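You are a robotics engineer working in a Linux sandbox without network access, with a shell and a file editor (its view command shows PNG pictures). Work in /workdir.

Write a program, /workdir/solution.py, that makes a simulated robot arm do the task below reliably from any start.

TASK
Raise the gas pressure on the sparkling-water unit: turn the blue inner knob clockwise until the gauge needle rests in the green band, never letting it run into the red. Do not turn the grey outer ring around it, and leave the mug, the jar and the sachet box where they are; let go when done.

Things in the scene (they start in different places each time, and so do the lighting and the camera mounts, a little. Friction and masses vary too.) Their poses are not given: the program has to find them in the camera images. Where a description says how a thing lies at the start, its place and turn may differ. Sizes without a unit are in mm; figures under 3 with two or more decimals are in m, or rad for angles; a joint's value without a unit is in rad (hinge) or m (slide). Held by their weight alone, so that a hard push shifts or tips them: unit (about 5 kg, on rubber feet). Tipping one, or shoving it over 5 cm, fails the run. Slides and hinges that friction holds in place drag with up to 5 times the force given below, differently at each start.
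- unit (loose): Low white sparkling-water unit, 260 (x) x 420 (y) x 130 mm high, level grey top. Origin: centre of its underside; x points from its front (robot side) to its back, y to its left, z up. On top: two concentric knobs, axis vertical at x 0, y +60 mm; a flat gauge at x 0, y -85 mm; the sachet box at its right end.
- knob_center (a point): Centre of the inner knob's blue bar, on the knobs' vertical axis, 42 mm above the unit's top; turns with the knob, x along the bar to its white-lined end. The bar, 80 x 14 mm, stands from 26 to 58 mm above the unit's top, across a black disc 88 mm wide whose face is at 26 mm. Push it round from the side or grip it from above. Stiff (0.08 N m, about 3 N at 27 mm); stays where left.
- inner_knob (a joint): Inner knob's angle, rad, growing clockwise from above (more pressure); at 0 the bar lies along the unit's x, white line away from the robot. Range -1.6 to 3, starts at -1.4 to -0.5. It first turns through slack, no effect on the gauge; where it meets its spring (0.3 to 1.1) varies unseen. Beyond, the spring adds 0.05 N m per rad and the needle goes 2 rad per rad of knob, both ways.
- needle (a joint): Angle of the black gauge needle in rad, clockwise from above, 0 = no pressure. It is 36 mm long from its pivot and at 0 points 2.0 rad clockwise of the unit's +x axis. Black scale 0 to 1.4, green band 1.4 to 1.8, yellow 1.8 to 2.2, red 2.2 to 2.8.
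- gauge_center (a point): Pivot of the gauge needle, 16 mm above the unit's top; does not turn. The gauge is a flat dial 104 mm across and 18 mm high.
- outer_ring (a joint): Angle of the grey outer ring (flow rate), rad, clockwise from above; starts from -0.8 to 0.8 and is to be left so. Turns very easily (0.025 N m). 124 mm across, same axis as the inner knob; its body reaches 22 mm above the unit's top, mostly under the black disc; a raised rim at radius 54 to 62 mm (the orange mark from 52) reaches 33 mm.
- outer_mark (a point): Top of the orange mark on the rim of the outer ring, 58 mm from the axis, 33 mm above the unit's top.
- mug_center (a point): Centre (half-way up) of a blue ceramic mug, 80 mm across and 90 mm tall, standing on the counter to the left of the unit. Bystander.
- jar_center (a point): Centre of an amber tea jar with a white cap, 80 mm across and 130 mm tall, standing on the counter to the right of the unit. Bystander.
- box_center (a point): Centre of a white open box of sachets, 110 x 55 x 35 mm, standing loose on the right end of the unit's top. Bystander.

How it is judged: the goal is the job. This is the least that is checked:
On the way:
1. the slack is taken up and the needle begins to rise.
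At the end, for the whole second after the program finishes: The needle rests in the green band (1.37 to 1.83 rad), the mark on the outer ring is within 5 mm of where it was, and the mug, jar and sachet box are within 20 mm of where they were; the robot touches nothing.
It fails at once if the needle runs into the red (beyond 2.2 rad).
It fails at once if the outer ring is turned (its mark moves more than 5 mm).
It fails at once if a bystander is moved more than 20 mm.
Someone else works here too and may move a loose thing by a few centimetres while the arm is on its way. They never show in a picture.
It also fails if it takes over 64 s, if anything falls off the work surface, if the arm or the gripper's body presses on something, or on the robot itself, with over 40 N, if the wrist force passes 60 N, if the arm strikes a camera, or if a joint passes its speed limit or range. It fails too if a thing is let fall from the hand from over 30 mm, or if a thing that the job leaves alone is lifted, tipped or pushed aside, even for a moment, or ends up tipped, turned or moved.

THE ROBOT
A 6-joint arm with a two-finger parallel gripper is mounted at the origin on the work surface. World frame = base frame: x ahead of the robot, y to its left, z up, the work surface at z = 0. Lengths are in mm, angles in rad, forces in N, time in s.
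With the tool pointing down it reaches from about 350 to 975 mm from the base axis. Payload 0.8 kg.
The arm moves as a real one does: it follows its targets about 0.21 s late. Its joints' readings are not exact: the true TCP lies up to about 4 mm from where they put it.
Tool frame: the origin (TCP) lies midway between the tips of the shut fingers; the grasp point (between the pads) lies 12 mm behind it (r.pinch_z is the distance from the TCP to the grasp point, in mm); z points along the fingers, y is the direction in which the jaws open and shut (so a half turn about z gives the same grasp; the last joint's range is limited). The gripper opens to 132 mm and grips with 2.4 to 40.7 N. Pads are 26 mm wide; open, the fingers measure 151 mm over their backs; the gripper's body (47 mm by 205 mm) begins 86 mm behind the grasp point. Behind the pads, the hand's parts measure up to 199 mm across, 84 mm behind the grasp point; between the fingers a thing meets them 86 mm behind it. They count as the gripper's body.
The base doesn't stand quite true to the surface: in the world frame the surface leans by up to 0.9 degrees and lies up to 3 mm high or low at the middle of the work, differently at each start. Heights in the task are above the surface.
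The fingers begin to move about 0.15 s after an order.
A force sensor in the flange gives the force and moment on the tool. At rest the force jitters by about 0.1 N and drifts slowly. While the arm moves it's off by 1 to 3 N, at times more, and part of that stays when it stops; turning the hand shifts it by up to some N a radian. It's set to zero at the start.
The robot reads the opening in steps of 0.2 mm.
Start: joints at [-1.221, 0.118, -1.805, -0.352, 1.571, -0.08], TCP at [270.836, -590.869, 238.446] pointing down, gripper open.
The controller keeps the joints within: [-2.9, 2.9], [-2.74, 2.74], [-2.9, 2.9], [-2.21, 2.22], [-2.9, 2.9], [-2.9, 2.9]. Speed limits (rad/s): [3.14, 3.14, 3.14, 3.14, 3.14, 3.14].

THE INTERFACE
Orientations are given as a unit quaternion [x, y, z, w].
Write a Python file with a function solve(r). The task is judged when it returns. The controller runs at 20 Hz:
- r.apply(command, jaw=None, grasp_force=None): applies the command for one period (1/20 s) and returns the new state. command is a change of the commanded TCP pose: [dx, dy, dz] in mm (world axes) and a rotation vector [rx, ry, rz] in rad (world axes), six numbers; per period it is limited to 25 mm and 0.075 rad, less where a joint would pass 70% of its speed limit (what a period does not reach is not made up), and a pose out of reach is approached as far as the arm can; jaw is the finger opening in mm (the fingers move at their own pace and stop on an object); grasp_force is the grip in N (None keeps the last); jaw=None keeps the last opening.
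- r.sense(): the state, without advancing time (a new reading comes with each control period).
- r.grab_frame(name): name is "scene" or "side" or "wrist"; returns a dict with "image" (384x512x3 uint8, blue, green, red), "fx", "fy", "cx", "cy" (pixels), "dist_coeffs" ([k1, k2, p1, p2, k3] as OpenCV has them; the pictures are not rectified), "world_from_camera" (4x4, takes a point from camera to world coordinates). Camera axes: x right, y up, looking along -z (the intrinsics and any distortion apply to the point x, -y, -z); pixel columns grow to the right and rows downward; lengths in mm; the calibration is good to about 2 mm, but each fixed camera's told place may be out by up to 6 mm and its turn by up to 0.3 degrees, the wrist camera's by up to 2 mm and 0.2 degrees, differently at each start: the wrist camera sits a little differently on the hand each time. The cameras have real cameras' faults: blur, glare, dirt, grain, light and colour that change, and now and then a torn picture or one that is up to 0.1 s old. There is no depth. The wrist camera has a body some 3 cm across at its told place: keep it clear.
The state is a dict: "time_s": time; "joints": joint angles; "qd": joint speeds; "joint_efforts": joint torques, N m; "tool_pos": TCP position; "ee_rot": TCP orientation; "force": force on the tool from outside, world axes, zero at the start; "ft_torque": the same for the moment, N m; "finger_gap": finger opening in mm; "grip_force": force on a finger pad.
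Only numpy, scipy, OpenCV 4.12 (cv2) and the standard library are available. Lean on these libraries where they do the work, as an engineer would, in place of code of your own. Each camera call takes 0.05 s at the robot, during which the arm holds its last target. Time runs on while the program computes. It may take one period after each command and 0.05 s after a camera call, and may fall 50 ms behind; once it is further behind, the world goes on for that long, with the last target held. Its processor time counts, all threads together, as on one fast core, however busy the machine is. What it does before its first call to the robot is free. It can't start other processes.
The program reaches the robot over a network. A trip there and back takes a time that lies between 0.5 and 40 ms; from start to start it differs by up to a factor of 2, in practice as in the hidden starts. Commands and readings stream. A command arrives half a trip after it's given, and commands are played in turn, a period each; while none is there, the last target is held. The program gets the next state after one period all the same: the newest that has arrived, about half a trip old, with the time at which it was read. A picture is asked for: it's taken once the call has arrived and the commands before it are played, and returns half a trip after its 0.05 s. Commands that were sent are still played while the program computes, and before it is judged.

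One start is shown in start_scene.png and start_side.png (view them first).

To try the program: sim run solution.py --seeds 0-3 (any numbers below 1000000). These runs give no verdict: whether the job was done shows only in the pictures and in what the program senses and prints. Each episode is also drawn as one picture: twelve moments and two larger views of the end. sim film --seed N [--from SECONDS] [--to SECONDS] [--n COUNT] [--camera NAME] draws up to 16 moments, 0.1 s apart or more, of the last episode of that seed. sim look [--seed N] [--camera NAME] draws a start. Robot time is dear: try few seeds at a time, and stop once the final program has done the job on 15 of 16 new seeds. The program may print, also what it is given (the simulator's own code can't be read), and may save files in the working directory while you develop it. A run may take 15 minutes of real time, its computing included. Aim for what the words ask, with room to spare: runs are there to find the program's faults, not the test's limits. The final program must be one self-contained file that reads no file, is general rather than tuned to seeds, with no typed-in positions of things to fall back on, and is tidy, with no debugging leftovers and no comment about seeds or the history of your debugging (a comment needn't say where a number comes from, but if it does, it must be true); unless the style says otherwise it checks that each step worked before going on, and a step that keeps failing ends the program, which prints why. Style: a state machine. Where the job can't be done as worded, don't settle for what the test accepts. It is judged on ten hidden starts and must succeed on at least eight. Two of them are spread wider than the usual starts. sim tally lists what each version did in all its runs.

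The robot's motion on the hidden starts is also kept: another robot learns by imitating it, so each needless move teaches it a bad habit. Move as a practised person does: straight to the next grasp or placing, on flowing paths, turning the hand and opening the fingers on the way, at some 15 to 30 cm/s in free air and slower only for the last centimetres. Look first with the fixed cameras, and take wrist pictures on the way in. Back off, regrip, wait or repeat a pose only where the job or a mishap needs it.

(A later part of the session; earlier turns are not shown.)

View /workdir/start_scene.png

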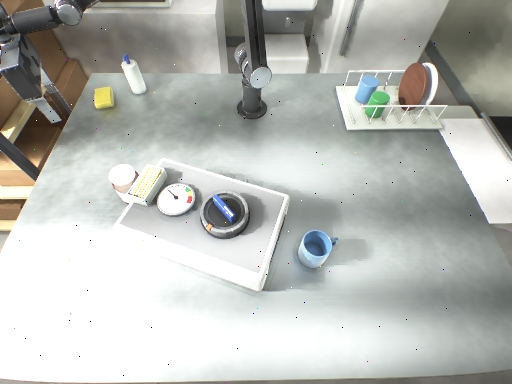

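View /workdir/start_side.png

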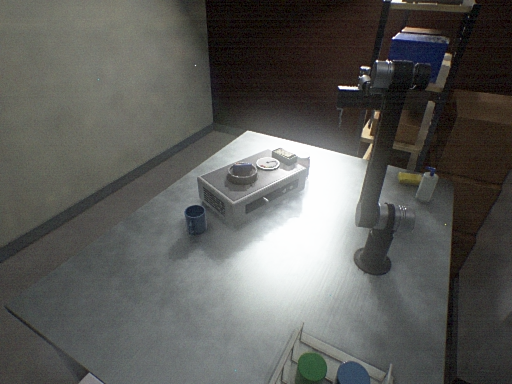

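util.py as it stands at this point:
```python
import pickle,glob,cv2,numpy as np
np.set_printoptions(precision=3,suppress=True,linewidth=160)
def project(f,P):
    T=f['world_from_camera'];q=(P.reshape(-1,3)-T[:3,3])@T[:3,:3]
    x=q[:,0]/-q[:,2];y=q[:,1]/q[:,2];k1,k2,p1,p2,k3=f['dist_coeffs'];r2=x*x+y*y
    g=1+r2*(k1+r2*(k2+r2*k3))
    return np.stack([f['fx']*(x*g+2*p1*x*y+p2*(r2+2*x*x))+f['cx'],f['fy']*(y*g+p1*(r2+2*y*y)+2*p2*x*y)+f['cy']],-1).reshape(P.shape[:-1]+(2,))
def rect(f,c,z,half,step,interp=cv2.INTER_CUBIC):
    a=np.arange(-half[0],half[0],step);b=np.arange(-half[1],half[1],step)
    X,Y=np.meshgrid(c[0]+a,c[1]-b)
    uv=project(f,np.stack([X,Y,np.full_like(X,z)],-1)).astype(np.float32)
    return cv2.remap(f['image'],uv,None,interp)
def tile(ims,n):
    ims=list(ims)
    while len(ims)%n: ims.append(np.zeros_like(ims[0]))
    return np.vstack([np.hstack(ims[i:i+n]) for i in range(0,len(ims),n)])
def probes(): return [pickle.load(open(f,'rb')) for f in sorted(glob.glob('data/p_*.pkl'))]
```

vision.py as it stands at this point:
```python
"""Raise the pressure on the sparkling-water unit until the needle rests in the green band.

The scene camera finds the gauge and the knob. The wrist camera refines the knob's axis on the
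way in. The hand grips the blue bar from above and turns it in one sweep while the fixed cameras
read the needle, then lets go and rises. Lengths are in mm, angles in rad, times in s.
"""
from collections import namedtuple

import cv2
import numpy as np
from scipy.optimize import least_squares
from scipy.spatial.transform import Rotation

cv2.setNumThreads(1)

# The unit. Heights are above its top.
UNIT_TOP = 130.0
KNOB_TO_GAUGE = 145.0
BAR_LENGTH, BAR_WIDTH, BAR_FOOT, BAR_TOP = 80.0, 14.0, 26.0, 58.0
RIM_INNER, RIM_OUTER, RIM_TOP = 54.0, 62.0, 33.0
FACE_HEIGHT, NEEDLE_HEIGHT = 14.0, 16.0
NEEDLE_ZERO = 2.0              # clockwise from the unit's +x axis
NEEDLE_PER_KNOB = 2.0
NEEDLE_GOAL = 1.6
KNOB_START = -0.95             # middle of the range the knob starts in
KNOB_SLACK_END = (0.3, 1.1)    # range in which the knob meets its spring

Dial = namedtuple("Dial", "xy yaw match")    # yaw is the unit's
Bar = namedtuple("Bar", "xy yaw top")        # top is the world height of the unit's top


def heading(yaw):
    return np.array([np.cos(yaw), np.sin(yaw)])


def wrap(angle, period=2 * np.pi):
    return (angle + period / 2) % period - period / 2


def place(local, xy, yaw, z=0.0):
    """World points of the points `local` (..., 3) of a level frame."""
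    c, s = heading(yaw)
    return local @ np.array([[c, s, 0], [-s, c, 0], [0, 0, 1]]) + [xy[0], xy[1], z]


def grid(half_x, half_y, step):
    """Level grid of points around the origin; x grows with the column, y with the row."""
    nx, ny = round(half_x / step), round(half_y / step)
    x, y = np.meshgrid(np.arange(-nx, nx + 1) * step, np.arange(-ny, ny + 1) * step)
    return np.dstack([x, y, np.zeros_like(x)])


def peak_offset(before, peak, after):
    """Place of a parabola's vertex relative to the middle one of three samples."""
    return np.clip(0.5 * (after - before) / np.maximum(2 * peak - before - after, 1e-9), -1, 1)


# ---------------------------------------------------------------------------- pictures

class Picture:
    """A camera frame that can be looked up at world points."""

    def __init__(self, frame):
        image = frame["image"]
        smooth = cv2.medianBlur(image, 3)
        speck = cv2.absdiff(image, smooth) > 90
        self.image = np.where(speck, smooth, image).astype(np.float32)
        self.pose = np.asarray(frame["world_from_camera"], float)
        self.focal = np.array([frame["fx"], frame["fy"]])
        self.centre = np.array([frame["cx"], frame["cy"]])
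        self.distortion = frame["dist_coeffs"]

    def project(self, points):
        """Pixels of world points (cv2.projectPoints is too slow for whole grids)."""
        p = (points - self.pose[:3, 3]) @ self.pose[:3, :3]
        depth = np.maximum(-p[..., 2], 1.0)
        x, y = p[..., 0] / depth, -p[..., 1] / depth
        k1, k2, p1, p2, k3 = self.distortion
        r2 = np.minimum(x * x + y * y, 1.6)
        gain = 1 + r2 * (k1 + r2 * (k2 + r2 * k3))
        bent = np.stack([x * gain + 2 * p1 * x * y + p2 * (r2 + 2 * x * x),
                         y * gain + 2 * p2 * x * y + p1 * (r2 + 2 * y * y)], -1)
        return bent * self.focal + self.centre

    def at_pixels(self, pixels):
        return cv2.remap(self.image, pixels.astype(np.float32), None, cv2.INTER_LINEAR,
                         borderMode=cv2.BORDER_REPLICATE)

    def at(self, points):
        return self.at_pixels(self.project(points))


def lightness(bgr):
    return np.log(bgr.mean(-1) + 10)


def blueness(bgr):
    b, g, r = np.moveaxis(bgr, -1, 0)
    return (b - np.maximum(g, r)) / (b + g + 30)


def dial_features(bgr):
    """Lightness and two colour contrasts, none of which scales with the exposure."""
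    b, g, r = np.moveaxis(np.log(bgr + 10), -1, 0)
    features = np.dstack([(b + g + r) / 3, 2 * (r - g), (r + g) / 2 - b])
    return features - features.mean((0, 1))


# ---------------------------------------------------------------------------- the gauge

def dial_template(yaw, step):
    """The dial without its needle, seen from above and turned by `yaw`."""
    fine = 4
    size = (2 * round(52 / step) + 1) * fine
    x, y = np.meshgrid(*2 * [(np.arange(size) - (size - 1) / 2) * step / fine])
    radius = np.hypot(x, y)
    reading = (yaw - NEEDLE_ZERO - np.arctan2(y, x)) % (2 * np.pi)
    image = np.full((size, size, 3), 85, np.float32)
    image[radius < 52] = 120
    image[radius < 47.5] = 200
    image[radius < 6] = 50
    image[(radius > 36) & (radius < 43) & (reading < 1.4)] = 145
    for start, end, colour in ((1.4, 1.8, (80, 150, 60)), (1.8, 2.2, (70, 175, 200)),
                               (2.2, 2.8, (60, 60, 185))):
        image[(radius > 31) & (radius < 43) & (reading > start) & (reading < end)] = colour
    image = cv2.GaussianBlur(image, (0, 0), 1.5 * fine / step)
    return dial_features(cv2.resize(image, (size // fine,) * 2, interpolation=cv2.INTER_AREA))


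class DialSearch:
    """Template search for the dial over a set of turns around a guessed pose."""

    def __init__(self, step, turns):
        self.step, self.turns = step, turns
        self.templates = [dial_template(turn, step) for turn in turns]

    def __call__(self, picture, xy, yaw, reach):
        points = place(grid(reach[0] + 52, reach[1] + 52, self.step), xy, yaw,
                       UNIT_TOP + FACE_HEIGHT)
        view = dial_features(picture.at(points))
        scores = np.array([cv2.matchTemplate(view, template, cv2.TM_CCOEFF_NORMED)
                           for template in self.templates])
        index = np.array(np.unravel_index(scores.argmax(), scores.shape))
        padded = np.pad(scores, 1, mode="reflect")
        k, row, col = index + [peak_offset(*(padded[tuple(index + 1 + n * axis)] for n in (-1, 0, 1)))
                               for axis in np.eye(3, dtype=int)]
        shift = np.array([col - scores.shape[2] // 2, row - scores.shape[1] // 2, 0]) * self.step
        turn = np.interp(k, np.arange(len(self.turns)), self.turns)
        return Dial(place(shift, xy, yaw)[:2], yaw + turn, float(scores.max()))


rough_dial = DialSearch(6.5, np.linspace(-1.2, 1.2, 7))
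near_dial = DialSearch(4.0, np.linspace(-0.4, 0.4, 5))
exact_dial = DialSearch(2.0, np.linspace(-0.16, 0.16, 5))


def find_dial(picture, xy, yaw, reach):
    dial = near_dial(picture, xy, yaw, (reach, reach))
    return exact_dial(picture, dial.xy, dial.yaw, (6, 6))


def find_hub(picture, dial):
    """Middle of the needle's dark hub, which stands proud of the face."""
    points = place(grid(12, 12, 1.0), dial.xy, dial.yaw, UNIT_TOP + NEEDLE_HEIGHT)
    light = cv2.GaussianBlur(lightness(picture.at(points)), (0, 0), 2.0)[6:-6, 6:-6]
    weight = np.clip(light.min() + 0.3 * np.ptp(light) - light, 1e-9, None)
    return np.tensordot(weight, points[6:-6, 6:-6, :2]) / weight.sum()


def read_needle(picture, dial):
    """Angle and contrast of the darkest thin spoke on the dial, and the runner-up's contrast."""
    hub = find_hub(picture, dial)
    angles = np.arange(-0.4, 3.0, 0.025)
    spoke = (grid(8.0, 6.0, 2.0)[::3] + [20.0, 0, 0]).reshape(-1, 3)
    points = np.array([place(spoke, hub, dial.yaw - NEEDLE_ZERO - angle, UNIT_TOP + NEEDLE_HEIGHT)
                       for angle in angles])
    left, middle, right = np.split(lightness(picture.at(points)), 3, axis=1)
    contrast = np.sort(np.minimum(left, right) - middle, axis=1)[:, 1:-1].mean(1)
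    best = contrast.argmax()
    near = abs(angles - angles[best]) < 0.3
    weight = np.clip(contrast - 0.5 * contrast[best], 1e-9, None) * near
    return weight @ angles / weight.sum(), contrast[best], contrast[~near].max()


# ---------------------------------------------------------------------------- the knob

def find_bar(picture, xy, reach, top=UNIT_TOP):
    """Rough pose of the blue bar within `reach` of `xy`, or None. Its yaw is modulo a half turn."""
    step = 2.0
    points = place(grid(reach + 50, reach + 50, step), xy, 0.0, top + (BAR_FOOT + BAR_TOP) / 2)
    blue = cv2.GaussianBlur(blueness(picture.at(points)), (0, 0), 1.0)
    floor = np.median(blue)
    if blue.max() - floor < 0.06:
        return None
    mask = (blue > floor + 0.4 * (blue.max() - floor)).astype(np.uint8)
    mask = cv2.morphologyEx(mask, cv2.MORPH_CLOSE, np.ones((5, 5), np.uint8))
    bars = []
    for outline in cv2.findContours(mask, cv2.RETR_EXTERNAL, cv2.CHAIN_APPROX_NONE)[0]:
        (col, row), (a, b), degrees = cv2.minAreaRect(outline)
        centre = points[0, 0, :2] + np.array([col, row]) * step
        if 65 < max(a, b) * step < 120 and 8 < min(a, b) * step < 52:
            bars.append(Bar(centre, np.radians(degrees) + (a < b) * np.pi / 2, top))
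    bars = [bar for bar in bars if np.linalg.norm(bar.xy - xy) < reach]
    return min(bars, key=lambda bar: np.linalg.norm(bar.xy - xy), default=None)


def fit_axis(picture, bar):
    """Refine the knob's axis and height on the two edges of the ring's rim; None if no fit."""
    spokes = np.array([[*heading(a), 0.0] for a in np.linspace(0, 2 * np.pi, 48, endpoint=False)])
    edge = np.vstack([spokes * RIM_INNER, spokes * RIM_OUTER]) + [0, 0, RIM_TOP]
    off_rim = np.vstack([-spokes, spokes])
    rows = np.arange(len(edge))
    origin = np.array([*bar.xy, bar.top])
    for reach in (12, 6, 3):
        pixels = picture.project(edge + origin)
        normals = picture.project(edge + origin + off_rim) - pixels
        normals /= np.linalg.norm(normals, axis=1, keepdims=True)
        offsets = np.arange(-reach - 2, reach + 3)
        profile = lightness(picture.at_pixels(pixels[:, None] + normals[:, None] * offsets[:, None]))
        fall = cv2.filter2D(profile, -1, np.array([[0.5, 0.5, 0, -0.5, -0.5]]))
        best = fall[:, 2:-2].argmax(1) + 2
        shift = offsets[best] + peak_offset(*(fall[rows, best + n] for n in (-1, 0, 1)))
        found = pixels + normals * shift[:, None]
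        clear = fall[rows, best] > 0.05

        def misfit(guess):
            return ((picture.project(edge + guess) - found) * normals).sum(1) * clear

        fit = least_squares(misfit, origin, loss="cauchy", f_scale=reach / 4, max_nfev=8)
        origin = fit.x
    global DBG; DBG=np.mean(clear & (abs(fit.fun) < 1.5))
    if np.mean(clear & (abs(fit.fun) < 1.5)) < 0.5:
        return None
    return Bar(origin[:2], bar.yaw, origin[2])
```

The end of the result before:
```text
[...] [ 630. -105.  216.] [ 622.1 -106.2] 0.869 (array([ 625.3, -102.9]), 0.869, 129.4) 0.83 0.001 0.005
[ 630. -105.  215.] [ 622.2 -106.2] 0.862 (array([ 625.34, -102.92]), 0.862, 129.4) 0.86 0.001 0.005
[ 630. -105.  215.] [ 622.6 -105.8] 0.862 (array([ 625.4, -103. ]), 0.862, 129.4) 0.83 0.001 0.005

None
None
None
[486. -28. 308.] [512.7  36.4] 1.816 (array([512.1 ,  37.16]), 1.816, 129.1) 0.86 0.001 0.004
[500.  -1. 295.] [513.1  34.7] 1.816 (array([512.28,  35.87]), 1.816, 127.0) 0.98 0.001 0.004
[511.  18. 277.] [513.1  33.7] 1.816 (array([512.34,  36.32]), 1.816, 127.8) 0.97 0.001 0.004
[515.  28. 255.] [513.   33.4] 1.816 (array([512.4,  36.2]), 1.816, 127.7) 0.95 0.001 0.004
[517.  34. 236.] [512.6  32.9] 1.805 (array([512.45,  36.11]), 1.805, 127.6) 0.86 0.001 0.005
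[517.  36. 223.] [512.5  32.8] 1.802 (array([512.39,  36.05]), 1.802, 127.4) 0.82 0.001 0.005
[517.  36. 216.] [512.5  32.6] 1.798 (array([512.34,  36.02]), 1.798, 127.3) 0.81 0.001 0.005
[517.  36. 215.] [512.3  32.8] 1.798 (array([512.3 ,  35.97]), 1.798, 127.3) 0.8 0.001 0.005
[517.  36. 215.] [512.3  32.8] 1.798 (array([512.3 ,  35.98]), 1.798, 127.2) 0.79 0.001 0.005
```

```bash
cd /workdir; cat > control.py <<'E'


class Gauge:
    """Reads the needle with the fixed cameras, keeping the best dial pose each has seen."""

    def __init__(self, arm, xy, unit_yaw):
        self.arm = arm
        self.dials = {name: Dial(xy, unit_yaw, 0.0) for name in FIXED_CAMERAS}
        self.misses = 0

    def read(self):
        """Needle angle from one picture, or None. The side camera helps out after misses."""
        name = "side" if self.misses >= 2 and self.misses % 3 else "scene"
        picture = self.arm.look(name)
        known = self.dials[name]
        seen = find_dial(picture, known.xy, known.yaw, 12 if known.match else 44)
        if seen.match > DIAL_MATCH:
            if seen.match > known.match - 0.03:
                self.dials[name] = seen._replace(match=max(seen.match, known.match))
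            needle, contrast, runner_up = read_needle(picture, self.dials[name])
            if contrast > max(0.12, 3 * runner_up):
                self.misses = 0 if name == "scene" else self.misses + 1
                return needle
        self.misses += 1
        return None

    def read_at_rest(self):
        """Needle angle on which two pictures agree, or None."""
        readings = []
        for _ in range(8):
            needle = self.read()
            if needle is None:
                continue
            for earlier in readings:
                if abs(needle - earlier) < 0.06:
                    return (needle + earlier) / 2
            readings.append(needle)
        return None


# ---------------------------------------------------------------------------- motion

class Glide:
    """A value, scalar or vector, that follows a changing goal with bounded acceleration."""

    def __init__(self, value, acceleration):
        self.value = np.array(value, float)
        self.velocity = np.zeros_like(self.value)
        self.acceleration = acceleration

    def step(self, goal, speed, dt):
        parts = max(1, round(dt / 0.0125))
        for _ in range(parts):
            gap = goal - self.value
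            distance = max(np.linalg.norm(gap), 1e-9)
            pace = min(speed, np.sqrt(self.acceleration * distance), 12 * distance)
            self.velocity = self.velocity + limited(gap / distance * pace - self.velocity,
                                                    self.acceleration * dt / parts)
            self.value = self.value + self.velocity * dt / parts
        return self.value


def limited(vector, length):
    return vector * min(1.0, length / max(np.linalg.norm(vector), 1e-9))


class Arm:
    """The robot with its tool pointing down; keeps count of the commanded position and yaw."""

    def __init__(self, robot):
        self.robot = robot
        self.state = robot.sense()
        self.position, self.yaw = START_POSITION.copy(), START_YAW
        self.last_tick = self.time

    @property
    def time(self):
        return self.state["time_s"]

    @property
    def measured_yaw(self):
        x_axis = Rotation.from_quat(self.state["ee_rot"]).as_matrix()[:, 0]
        return self.yaw + wrap(np.arctan2(x_axis[1], x_axis[0]) - self.yaw)

    def tick(self):
        """Time by which to advance a motion, so that pictures on the way don't slow it."""
        dt, self.last_tick = self.time - self.last_tick, self.time
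        return dt if PERIOD < dt < 4 * PERIOD else PERIOD

    def move(self, position, yaw, jaw=None):
        """Command one period's step towards a pose."""
        if self.time > TIME_LIMIT:
            raise Failure("out of time")
        step = limited(position - self.position, MAX_STEP)
        turn = float(np.clip(yaw - self.yaw, -MAX_TURN, MAX_TURN))
        self.state = self.robot.apply([*step, 0.0, 0.0, turn], jaw=jaw, grasp_force=GRIP_FORCE)
        self.position, self.yaw = self.position + step, self.yaw + turn

    def hold(self, jaw=None):
        self.move(self.position, self.yaw, jaw)

    def hold_until(self, condition, seconds, jaw=None):
        deadline = self.time + seconds
        while not condition():
            if self.time > deadline:
                return False
            self.hold(jaw)
        return True

    def look(self, camera):
        frame = self.robot.grab_frame(camera)
        self.state = self.robot.sense()
        return Picture(frame)


class Swoop:
    """An arc from `start` that ends in a straight drop onto `end`, addressed by length left."""

    def __init__(self, start, end):
        mouth = end + [0, 0, THROAT]
        span = np.linalg.norm((mouth - start)[:2])
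        arch = min(1.0, span / 300)
        controls = np.array([start, start + [*(0.45 * (mouth - start)[:2]), 45 * arch],
                             mouth + [0, 0, 140 * arch], mouth])
        points = np.vstack([BPoly(controls[:, None], [0, 1])(np.linspace(0, 1, 100)), end])[::-1]
        self.offsets = points - end
        self.left = np.r_[0, np.cumsum(np.linalg.norm(np.diff(points, axis=0), axis=1))]
        self.length = self.left[-1]

    def offset(self, left):
        return np.array([np.interp(left, self.left, axis) for axis in self.offsets.T])


# ---------------------------------------------------------------------------- the job

class Failure(Exception):
    """The job can't go on."""


class Job:
    """State machine: each state is a method that returns the next state, or None when done."""

    def __init__(self, robot):
        self.arm = Arm(robot)
        self.unit_yaw = None
        self.bar = None                 # its yaw points to the white-lined end
        self.knob = KNOB_START          # last known angle of the knob
        self.knob_goal = KNOB_SLACK_END[0] + NEEDLE_GOAL / NEEDLE_PER_KNOB    # never too far
        self.half_turn = 0.0            # bar yaw minus hand yaw
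        self.gauge = None
        self.mishaps = Counter()

    def run(self):
        state = self.locate
        while state:
            state = state()

    def retry(self, reason, state):
        self.mishaps[reason] += 1
        if self.mishaps[reason] > RETRIES:
            raise Failure(reason)
        print(f"{reason}; trying again")
        return state

    def oriented(self, bar, expected_yaw):
        """The bar with its half-turn ambiguity resolved."""
        return bar._replace(yaw=expected_yaw + wrap(bar.yaw - expected_yaw, np.pi))

    def grasp_point(self):
        return np.array([*self.bar.xy, self.bar.top + GRASP_HEIGHT])

    def choose_half_turn(self):
        """Of the two equal grasps, the nearer one that lets the last joint do the whole turn."""
        turn_needed = KNOB_MOST - self.knob
        bearing = np.arctan2(self.bar.xy[1], self.bar.xy[0])

        def merit(half_turn):
            hand_yaw = self.bar.yaw - half_turn
            last_joint = bearing - hand_yaw
            return (abs(last_joint) < WRIST_RANGE, min(WRIST_RANGE - last_joint, turn_needed),
                    -abs(hand_yaw - self.arm.yaw))

        return max((0.0, np.pi, -np.pi), key=merit)

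    def locate(self):
        """Find the dial with a fixed camera, and the bar beside it."""
        for camera in ("scene", "scene", "side"):
            picture = self.arm.look(camera)
            dial = rough_dial(picture, WORKSPACE_CENTRE, 0.0, WORKSPACE_REACH)
            dial = find_dial(picture, dial.xy, dial.yaw, 12)
            bar = find_bar(picture, dial.xy + KNOB_TO_GAUGE * heading(dial.yaw + np.pi / 2), 30)
            if dial.match > DIAL_MATCH and bar:
                self.unit_yaw = dial.yaw
                self.bar = self.oriented(bar, dial.yaw - self.knob)
                self.knob = self.unit_yaw - self.bar.yaw
                return self.approach
        return self.retry("gauge and knob not found", self.locate)

    def approach(self):
        """Swoop down around the bar, steering by wrist pictures taken on the way."""
        arm = self.arm
        self.half_turn = self.choose_half_turn()
        path = Swoop(arm.position, self.grasp_point())
        left = Glide(path.length, 700.0)
        aim = Glide(self.grasp_point(), 500.0)
        yaw = Glide(arm.yaw, 4.0)
        yaw_speed = np.clip(abs(self.bar.yaw - self.half_turn - arm.yaw) * TRAVEL_SPEED
                            / (0.8 * path.length + 1), 0.6, 1.45)
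        fits, fit_time, steps = [], arm.time, 0
        resting_force = None            # set once the fingers are cleared to pass the bar's top

        while left.value > 1.0:
            steps += 1
            if not 15 < left.value < WRIST_SIGHT:
                fit_time = arm.time
            elif steps % STEPS_PER_PICTURE == 0 and self.refine(fits):
                fit_time = arm.time
            hand_yaw = self.bar.yaw - self.half_turn
            aim_error = np.linalg.norm(aim.value - self.grasp_point())
            on_course = len(fits) >= 2 and aim_error < 6 and abs(arm.yaw - hand_yaw) < 0.15

            if resting_force is None:
                if on_course and left.value < THROAT + 5:
                    resting_force = arm.state["force"]
                elif arm.time - fit_time > 2.5:
                    return self.retry("the wrist camera doesn't see the knob", self.back_off)
            elif aim_error > 12:
                return self.retry("the knob moved away", self.back_off)
            elif np.linalg.norm(arm.state["force"] - resting_force) > BUMP_FORCE:
                return self.retry("the fingers met something on the way down", self.back_off)

            dt = arm.tick()
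            speed = np.interp(left.value, (THROAT, 140, 300), (75, 150, TRAVEL_SPEED))
            left.step(0.0 if on_course or resting_force is not None else THROAT, speed, dt)
            arm.move(aim.step(self.grasp_point(), 120.0, dt) + path.offset(left.value),
                     yaw.step(hand_yaw, yaw_speed, dt), JAW_OPEN if steps > 8 else None)
        return self.grip

    def refine(self, fits):
        """Update the bar from a wrist picture. `fits` holds the latest fits that agree."""
        picture = self.arm.look("wrist")
        bar = find_bar(picture, self.bar.xy, 90, self.bar.top)
        bar = bar and fit_axis(picture, bar)
        if bar is None or abs(bar.top - UNIT_TOP) > 20:
            return False
        if fits and np.linalg.norm(bar.xy - fits[-1].xy) > 6:
            fits.clear()
        fits.append(self.oriented(bar, self.bar.yaw))
        self.bar = Bar(*(np.median(values, axis=0) for values in zip(*fits[-3:])))
        return True

    def grip(self):
        """Close on the bar; the gauge is found again while the fingers move."""
        arm = self.arm
        point, hand_yaw = self.grasp_point(), self.bar.yaw - self.half_turn
        deadline = arm.time + 1.5
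        arm.move(point, hand_yaw)
        while np.linalg.norm(arm.state["tool_pos"] - point) > 8:
            if arm.time > deadline:
                arm.position = np.array(arm.state["tool_pos"])
                return self.retry("the hand didn't reach the bar", self.back_off)
            arm.move(point, hand_yaw)
        arm.move(point, hand_yaw, jaw=0.0)

        gauge_xy = self.bar.xy + KNOB_TO_GAUGE * heading(self.unit_yaw - np.pi / 2)
        self.gauge = Gauge(arm, gauge_xy, self.unit_yaw)
        if self.gauge.read() is not None:
            self.unit_yaw = self.gauge.dials["scene"].yaw
        if not arm.hold_until(self.holding, 1.5):
            return self.retry("the bar is not between the fingers", self.back_off)
        return self.turn

    def holding(self):
        state = self.arm.state
        return -4 < state["finger_gap"] - BAR_WIDTH < 4 and state["grip_force"] > 0.4 * GRIP_FORCE

    def turn(self):
        """Turn to where the needle readings put the middle of the green band.

        A needle still at zero shows that the goal is at least a full needle sweep away, so one
        formula gives a safe goal both in the slack and beyond it.
        """
        arm = self.arm
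        zero_yaw = self.unit_yaw - self.half_turn       # hand yaw at knob angle 0
        knob = Glide(zero_yaw - arm.yaw, 3.0)
        wrist_stop = zero_yaw - arm.measured_yaw + WRIST_RANGE - arm.state["joints"][5]
        goals = deque(2 * [self.knob_goal], maxlen=3)
        resting_force, steps = arm.state["force"], 0

        while True:
            steps += 1
            watching = knob.value > KNOB_SLACK_END[0]
            if watching and steps % STEPS_PER_PICTURE == 0:
                needle = self.gauge.read()
                if needle is not None:
                    goals.append(zero_yaw - arm.measured_yaw + knob_turn_to_go(needle))
                    self.knob_goal = min(np.median(goals), KNOB_MOST)
            goal = min(self.knob_goal, wrist_stop)
            speed = np.interp(knob.value, (0.0, KNOB_SLACK_END[0] + 0.2), (SLACK_SPEED, TURN_SPEED))
            arm.move(arm.position, zero_yaw - knob.step(goal, speed, arm.tick()))
            self.knob = zero_yaw - arm.measured_yaw

            if not self.holding():
                return self.retry("the bar slipped in the fingers", self.back_off)
            if np.linalg.norm(arm.state["force"] - resting_force) > STRAIN_FORCE:
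                return self.retry("the hand strains against the knob", self.back_off)
            if abs(self.knob - goal) < 0.015 and abs(knob.value - goal) < 0.015:
                if goal < self.knob_goal - 0.03:
                    return self.retry("the last joint is at the end of its range", self.back_off)
                return self.check

    def check(self):
        """Confirm the reading while still holding the bar."""
        needle = self.gauge.read_at_rest()
        if needle is None or abs(needle - NEEDLE_GOAL) < HOLD_TOLERANCE:
            return self.release
        self.knob_goal = min(self.knob + knob_turn_to_go(needle), KNOB_MOST)
        return self.retry("the needle is off the middle of the green band", self.turn)

    def release(self):
        """Let go, rise clear and take a last look at the needle."""
        self.let_go_and_rise()
        needle = self.gauge.read_at_rest()
        if needle is None:
            raise Failure("the needle can't be read")
        if abs(needle - NEEDLE_GOAL) < FINAL_TOLERANCE:
            print(f"done: the needle rests at {needle:.2f} rad")
            return None
        self.knob_goal = min(self.knob + knob_turn_to_go(needle), KNOB_MOST)
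        return self.retry("the needle is not in the green band", self.locate)

    def back_off(self):
        """Get clear of the knob after a mishap and start over."""
        self.let_go_and_rise()
        return self.locate

    def let_go_and_rise(self):
        arm = self.arm
        if not arm.hold_until(lambda: arm.state["finger_gap"] > BAR_WIDTH + 6, 1.5, JAW_OPEN):
            raise Failure("the fingers don't open")
        clear = self.bar.top + BAR_TOP + CLEARANCE
        height = Glide(arm.position[2], 700.0)
        while arm.state["tool_pos"][2] < clear - 10:
            arm.move(np.array([*arm.position[:2], height.step(clear, 160.0, arm.tick())]), arm.yaw)


def knob_turn_to_go(needle):
    return (NEEDLE_GOAL - max(needle, 0.0)) / NEEDLE_PER_KNOB


def solve(r):
    job = Job(r)
    try:
        job.run()
    except Failure as failure:
        print(f"stopped: {failure}")
E
python3 - <<'E'
v=open('vision.py').read()
v=v.replace("from collections import namedtuple","from collections import Counter, deque, namedtuple").replace("from scipy.optimize","from scipy.interpolate import BPoly\nfrom scipy.optimize")
v=v.replace("    global DBG; DBG=np.mean(clear & (abs(fit.fun) < 1.5))\n","")
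v=v.replace('''meets its spring

''','''meets its spring
KNOB_MOST = 2.05               # a little beyond the most the green band can need

# The robot.
PERIOD = 0.05
START_POSITION = np.array([270.836, -590.869, 238.446])    # as commanded at the start
START_YAW = -1.141                                         # first joint minus last joint
MAX_STEP, MAX_TURN = 24.0, 0.074                           # per period
WRIST_RANGE = 2.82
WORKSPACE_CENTRE, WORKSPACE_REACH = (580.0, 0.0), (380.0, 600.0)    # area searched for the dial
FIXED_CAMERAS = ("scene", "side")

# How the job is done.
GRASP_HEIGHT = 37.0            # fingertips above the unit's top: clear of the disc and the rim
THROAT = 33.0                  # straight last part of the descent, from above the bar's top
CLEARANCE = 50.0               # fingertips above the bar after letting go
WRIST_SIGHT = 210.0            # length of path left when the wrist camera starts looking
JAW_OPEN = 52.0
GRIP_FORCE = 36.0
TRAVEL_SPEED = 270.0
SLACK_SPEED, TURN_SPEED = 1.25, 0.7
STEPS_PER_PICTURE = 3
DIAL_MATCH = 0.5
BUMP_FORCE, STRAIN_FORCE = 15.0, 35.0
HOLD_TOLERANCE, FINAL_TOLERANCE = 0.09, 0.16
RETRIES = 3
TIME_LIMIT = 58.0

''',1)
c=open('control.py').read()
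i=c.index('# ---------------------------------------------------------------------------- motion')
gauge,rest=c[:i].strip(),c[i:]
k='# ---------------------------------------------------------------------------- the knob'
v=v.replace(k,gauge+'\n\n\n'+k)
open('solution.py','w').write(v+'\n\n'+rest)
E
cat > dbg_tail.py <<'E'


import pickle as _pk, time as _tm
_solve=solve
def solve(r):
    L={'steps':[],'frames':[],'ev':[]}
    class P:
        pinch_z=r.pinch_z
        def sense(s): return r.sense()
        def apply(s,c,jaw=None,grasp_force=None):
            st=r.apply(c,jaw=jaw,grasp_force=grasp_force);L['steps'].append((st,np.array(c),jaw));return st
        def grab_frame(s,n):
            f=r.grab_frame(n);L['frames'].append((n,f,r.sense()));return f
    def wrapm(cls,n,show=None):
        f=getattr(cls,n)
        def g(self,*a):
            t=self.arm.time;o=f(self,*a);L['ev'].append((n,t,self.arm.time,show(self,o,a) if show else None));return o
        setattr(cls,n,g)
    for n in 'locate approach grip turn check release back_off'.split():
        wrapm(Job,n,lambda s,o,a:(s.bar and tuple(s.bar),s.unit_yaw,s.knob,s.knob_goal))
    wrapm(Job,'refine',lambda s,o,a:(tuple(a[0][-1]) if o else None))
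    wrapm(Gauge,'read',lambda s,o,a:(o,s.arm.measured_yaw,{k:tuple(v) for k,v in s.dials.items()}))
    try:
        _solve(P())
        L['end']={n:r.grab_frame(n) for n in('scene','side','wrist')}
    finally: _pk.dump(L,open(f'/workdir/data/r_{_tm.time_ns()}.pkl','wb'))
E
cat > rep.py <<'E'
from util import *
import sys
np.set_printoptions(precision=2)
n=int(sys.argv[1]);v=len(sys.argv)>2
for f in sorted(glob.glob('data/r_*'))[-n:]:
    L=pickle.load(open(f,'rb'));print('==',f)
    for e in L['ev']:
        if e[0]=='refine':
            if v: print('   refine %.2f'%e[2],e[3] and (e[3][0],'%.3f %.1f'%e[3][1:]))
        elif e[0]=='read':
            if v: print('   read %.2f'%e[2],e[3][0] and '%.3f'%e[3][0],'yaw %.3f'%e[3][1],e[3][0] and 'inv %.3f'%(e[3][1]+e[3][0]/2),'%.2f'%e[3][2]['scene'][2])
        else: print(e[0],'%.2f-%.2f'%e[1:3],e[3][0] and (e[3][0][0],'%.2f %.1f'%e[3][0][1:]),np.array(e[3][1:],float))
    if v and sys.argv[2]=='s':
        for s,c,j in L['steps'][::3]: print('%.2f'%s['time_s'],s['tool_pos'],c[[0,1,2,5]],'q6 %.2f'%s['joints'][5],'F',s['force'],s['ft_torque'],'%.1f %.1f'%(s['finger_gap'],s['grip_force']))
E
cat solution.py dbg_tail.py > dbg.py; sim run dbg.py --seeds 0; python3 rep.py 1 s
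```

```text
seed 0: ran (11.01 s, 0.05 s of it while the program computed)
  peaks (forces smoothed over 0.04 s; joint_speed as a share of its limit): {'wrist_N': 11.64, 'joint_speed': 0.38}
  printed:
    done: the needle rests at 1.55 rad
seed 0 drawn, picture: /workdir/pics/film_18_0.png
1 run
== data/r_1799221831542356823.pkl
locate 0.00-0.07 (array([ 477.46, -121.31]), '0.21 130.0') [-0.38 -0.59  1.1 ]
   refine 1.82 None
   refine 2.07 (array([ 484.36, -119.32]), '0.245 132.7')
   refine 2.31 (array([ 483.54, -119.91]), '0.211 129.4')
   refine 2.55 (array([ 484.58, -119.52]), '0.219 130.9')
   refine 2.80 (array([ 484.67, -119.67]), '0.213 130.7')
   refine 3.05 (array([ 484.69, -119.7 ]), '0.209 130.7')
   refine 3.29 (array([ 484.66, -119.76]), '0.219 130.5')
approach 0.07-3.54 (array([ 484.67, -119.7 ]), '0.21 130.7') [-0.38 -0.59  1.1 ]
   read 3.78 None yaw 0.213 None 0.00
grip 3.54-4.08 (array([ 484.67, -119.7 ]), '0.21 130.7') [-0.38 -0.59  1.1 ]
   read 5.17 0.019 yaw -0.557 inv -0.548 0.82
   read 5.42 0.017 yaw -0.765 inv -0.757 0.83
   read 5.67 0.024 yaw -0.958 inv -0.946 0.83
   read 5.92 0.015 yaw -1.129 inv -1.122 0.83
   read 6.16 0.026 yaw -1.300 inv -1.287 0.83
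   read 6.40 0.320 yaw -1.470 inv -1.310 0.83
   read 6.65 0.681 yaw -1.645 inv -1.304 0.83
   read 6.90 1.023 yaw -1.817 inv -1.306 0.83
   read 7.14 1.290 yaw -1.972 inv -1.327 0.83
   read 7.38 None yaw -2.064 None 0.83
   read 7.62 None yaw -2.088 None 0.83
turn 4.08-7.72 (array([ 484.67, -119.7 ]), '0.21 130.7') [-0.38  1.72  1.73]
   read 7.83 1.509 yaw -2.092 inv -1.338 0.83
   read 7.92 None yaw -2.092 None 0.83
   read 8.00 1.547 yaw -2.093 inv -1.319 0.83
check 7.72-8.00 (array([ 484.67, -119.7 ]), '0.21 130.7') [-0.38  1.72  1.73]
   read 9.24 1.549 yaw -2.103 inv -1.329 0.83
   read 9.33 None yaw -2.103 None 0.83
   read 9.43 1.560 yaw -2.103 inv -1.323 0.83
release 8.00-9.43 (array([ 484.67, -119.7 ]), '0.21 130.7') [-0.38  1.72  1.73]
0.17 [ 269.85 -581.44  227.56] [0.91 2.06 0.44 0.01] q6 -0.08 F [-0.99  1.47 -0.39] [0.04 0.03 0.01] 132.4 0.0
0.33 [ 269.55 -580.77  227.81] [3.55 8.06 1.71 0.04] q6 -0.09 F [-0.91 -0.42 -1.37] [ 0.    0.05 -0.02] 132.4 0.0
0.47 [ 267.92 -578.44  239.57] [ 5.34 12.13  2.55  0.04] q6 -0.14 F [-1.03 -1.11 -1.39] [-0.07  0.16  0.  ] 132.4 0.0
0.62 [ 283.   -551.5   243.78] [ 5.35 12.15  2.46  0.04] q6 -0.21 F [-3.7   0.62 -1.84] [0.01 0.09 0.01] 132.4 0.0
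0.78 [ 296.07 -520.41  251.88] [ 5.36 12.17  2.33  0.04] q6 -0.28 F [-6.29  0.62  0.19] [0.03 0.17 0.01] 126.7 0.0
0.93 [ 314.29 -483.98  259.33] [ 5.37 12.2   2.14  0.04] q6 -0.34 F [-4.98 -0.52 -2.72] [0.03 0.17 0.03] 98.2 0.0
1.07 [ 330.92 -447.62  266.45] [ 5.38 12.23  1.89  0.04] q6 -0.40 F [-6.6   1.41 -0.8 ] [0.01 0.23 0.03] 67.4 0.0
1.23 [ 347.2  -411.24  272.86] [ 5.4  12.28  1.55  0.04] q6 -0.45 F [-6.87 -0.85 -1.2 ] [-0.02  0.26  0.03] 52.8 0.0
1.38 [ 363.51 -374.72  278.51] [ 5.42 12.32  1.08  0.04] q6 -0.50 F [-8.85  0.62 -3.14] [-0.03  0.32  0.05] 52.1 0.0
1.52 [ 379.88 -338.14  283.09] [ 4.88 11.09  0.42  0.04] q6 -0.55 F [-10.44  -1.09  -0.21] [-0.05  0.34  0.05] 52.1 0.0
1.68 [ 396.1  -302.14  286.16] [ 4.35  9.88 -0.25  0.04] q6 -0.59 F [-11.    -3.74  -0.93] [-0.07  0.38  0.09] 52.1 0.0
1.93 [ 420.29 -248.36  287.2 ] [ 6.03 13.7  -2.04  0.04] q6 -0.66 F [-9.79 -3.06 -1.43] [-0.05  0.35  0.11] 52.1 0.0
2.17 [ 435.39 -209.64  282.18] [ 5.03  8.3  -2.52  0.  ] q6 -0.70 F [-13.8   -5.73  -1.82] [-0.29  0.53  0.12] 52.1 0.0
2.41 [ 454.43 -175.18  277.27] [ 1.94  4.38 -4.1  -0.  ] q6 -0.70 F [-12.6   -6.94  -1.65] [-0.24  0.5   0.13] 52.1 0.0
2.65 [ 471.4  -142.38  259.01] [ 1.    2.21 -4.62 -0.  ] q6 -0.64 F [-12.31  -5.83  -1.62] [-0.11  0.43  0.12] 52.1 0.0
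2.90 [ 479.34 -126.78  235.75] [ 0.27  0.57 -4.29 -0.  ] q6 -0.59 F [-12.28  -6.41  -1.24] [-0.19  0.47  0.11] 52.1 0.0
3.15 [ 482.72 -120.24  212.97] [ 0.01 -0.   -3.75 -0.  ] q6 -0.57 F [-12.88  -6.15  -2.21] [-0.17  0.48  0.13] 52.1 0.0
3.39 [ 483.48 -119.46  193.48] [ 0.   -0.   -3.71 -0.  ] q6 -0.56 F [-13.75  -6.18  -1.1 ] [-0.16  0.49  0.12] 52.1 0.0
3.54 [ 485.37 -120.08  183.96] [ 0.   -0.   -0.88 -0.  ] q6 -0.56 F [-12.18  -6.29  -2.3 ] [-0.18  0.45  0.11] 52.1 0.0
3.69 [ 484.37 -119.62  172.93] [0. 0. 0. 0.] q6 -0.56 F [-13.1   -6.15  -1.06] [-0.17  0.45  0.12] 52.1 0.0
3.93 [ 484.8  -119.75  168.64] [0. 0. 0. 0.] q6 -0.56 F [-13.33  -5.88  -1.11] [-0.17  0.45  0.13] 39.2 0.0
4.08 [ 484.85 -119.6   168.24] [0. 0. 0. 0.] q6 -0.56 F [-13.48  -6.69  -0.53] [-0.03  0.6   0.16] 13.9 36.0
4.23 [ 484.85 -119.54  168.17] [ 0.    0.    0.   -0.02] q6 -0.56 F [-13.92  -5.94   0.87] [0.06 0.81 0.22] 13.9 36.0
4.38 [ 484.86 -119.58  168.22] [ 0.    0.    0.   -0.04] q6 -0.55 F [-15.51  -5.95   0.81] [0.04 0.89 0.45] 13.9 36.0
4.53 [ 484.88 -119.42  168.28] [ 0.    0.    0.   -0.06] q6 -0.48 F [-14.4   -4.65   1.88] [0.14 1.01 0.45] 13.9 36.0
4.68 [ 484.84 -119.13  168.21] [ 0.    0.    0.   -0.06] q6 -0.35 F [-15.28  -5.2    3.42] [0.25 1.17 0.46] 13.9 36.0
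4.83 [ 484.83 -118.74  168.17] [ 0.    0.    0.   -0.06] q6 -0.18 F [-13.81  -1.69   2.88] [0.39 1.28 0.44] 13.9 36.0
4.98 [ 484.95 -118.33  168.19] [ 0.    0.    0.   -0.05] q6 -0.00 F [-11.41  -0.66   4.56] [0.44 1.31 0.42] 13.9 36.0
5.22 [ 485.18 -117.79  168.23] [ 0.    0.    0.   -0.07] q6 0.26 F [-7.58  0.66  3.64] [0.52 1.13 0.39] 13.9 36.0
5.47 [ 485.43 -117.38  168.23] [ 0.    0.    0.   -0.07] q6 0.46 F [-5.14  2.    2.33] [0.51 0.84 0.37] 13.9 36.0
5.72 [ 485.75 -117.09  168.28] [ 0.    0.    0.   -0.07] q6 0.65 F [0.73 0.63 1.84] [0.42 0.42 0.37] 13.9 36.0
5.97 [ 486.06 -116.87  168.23] [ 0.    0.    0.   -0.07] q6 0.82 F [2.62 1.03 1.89] [0.4  0.26 0.35] 13.9 36.0
6.21 [ 486.44 -116.76  168.27] [ 0.    0.    0.   -0.07] q6 0.99 F [ 4.76 -0.64 -0.22] [ 0.31 -0.04  0.36] 13.9 36.1
6.45 [ 486.76 -116.63  168.22] [ 0.    0.    0.   -0.07] q6 1.16 F [ 8.   -0.44 -1.59] [ 0.23 -0.35  0.38] 13.9 36.1
6.70 [ 487.2  -116.62  168.24] [ 0.    0.    0.   -0.07] q6 1.34 F [12.78 -2.35 -2.57] [ 0.11 -0.81  0.39] 13.9 36.1
6.95 [ 487.55 -116.7   168.25] [ 0.    0.    0.   -0.07] q6 1.51 F [13.45 -5.05 -3.41] [-0.08 -1.15  0.39] 13.9 36.2
7.19 [ 487.84 -116.79  168.24] [ 0.    0.    0.   -0.02] q6 1.66 F [16.7  -5.83 -4.8 ] [-0.18 -1.46  0.41] 13.9 36.2
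7.43 [ 488.01 -116.82  168.23] [ 0.  0.  0. -0.] q6 1.73 F [17.51 -7.83 -6.03] [-0.3  -1.65  0.4 ] 13.9 36.1
7.67 [ 488.08 -116.89  168.3 ] [ 0.  0.  0. -0.] q6 1.75 F [18.17 -7.21 -6.05] [-0.28 -1.69  0.42] 13.9 36.1
8.10 [ 488.04 -116.91  168.26] [0. 0. 0. 0.] q6 1.75 F [18.78 -6.9  -5.97] [-0.29 -1.7   0.42] 13.9 36.1
8.25 [ 486.16 -118.73  168.11] [0. 0. 0. 0.] q6 1.77 F [ 7.09 -6.1  -0.53] [-0.12 -0.14  0.01] 19.6 0.0
8.40 [ 483.44 -125.37  166.7 ] [0.   0.   2.84 0.  ] q6 1.77 F [ 7.44 -6.22  0.04] [-0.16 -0.25  0.02] 46.6 0.0
8.55 [ 481.86 -122.73  165.44] [0.   0.   7.83 0.  ] q6 1.76 F [ 7.85 -5.96 -1.55] [-0.17 -0.25  0.02] 51.9 0.0
8.70 [ 479.43 -118.09  172.17] [0.   0.   7.19 0.  ] q6 1.76 F [ 7.29 -6.3  -1.65] [-0.11 -0.25  0.01] 52.1 0.0
8.85 [ 482.96 -118.23  195.67] [0.   0.   4.52 0.  ] q6 1.76 F [ 6.76 -5.17 -1.91] [-0.15 -0.28  0.  ] 52.1 0.0
9.00 [ 482.99 -117.75  214.07] [0.   0.   1.34 0.  ] q6 1.76 F [ 7.02 -7.   -0.23] [-0.17 -0.22  0.01] 52.1 0.0
9.15 [ 484.32 -117.79  228.75] [0.   0.   0.19 0.  ] q6 1.76 F [ 8.4  -5.46 -0.52] [-0.15 -0.25  0.01] 52.1 0.0
```

View /workdir/pics/film_18_0.png

```bash
cd /workdir; cat > dials.py <<'E'
from util import *
import sys,solution as S
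f=sorted(glob.glob('data/r_*'))[int(sys.argv[1])];L=pickle.load(open(f,'rb'))
d=[e for e in L['ev'] if e[0]=='read'][-1][3][2]['scene'];d=S.Dial(*d)
ims=[]
for n,fr,s in L['frames']:
    if n=='scene':
        p=S.Picture(fr);k=S.find_dial(p,d.xy,d.yaw,12);r=S.read_needle(p,d)
        im=rect(fr,d.xy,145,(80.,80.),.6);cv2.putText(im,'%.1f m%.2f %.2f %.2f %.2f'%(s['time_s'],k.match,*r),(2,14),0,.45,(0,255,255));ims.append(im)
cv2.imwrite('pics/w.png',tile(ims,7))
E
python3 dials.py -1
```

View /workdir/pics/w.png

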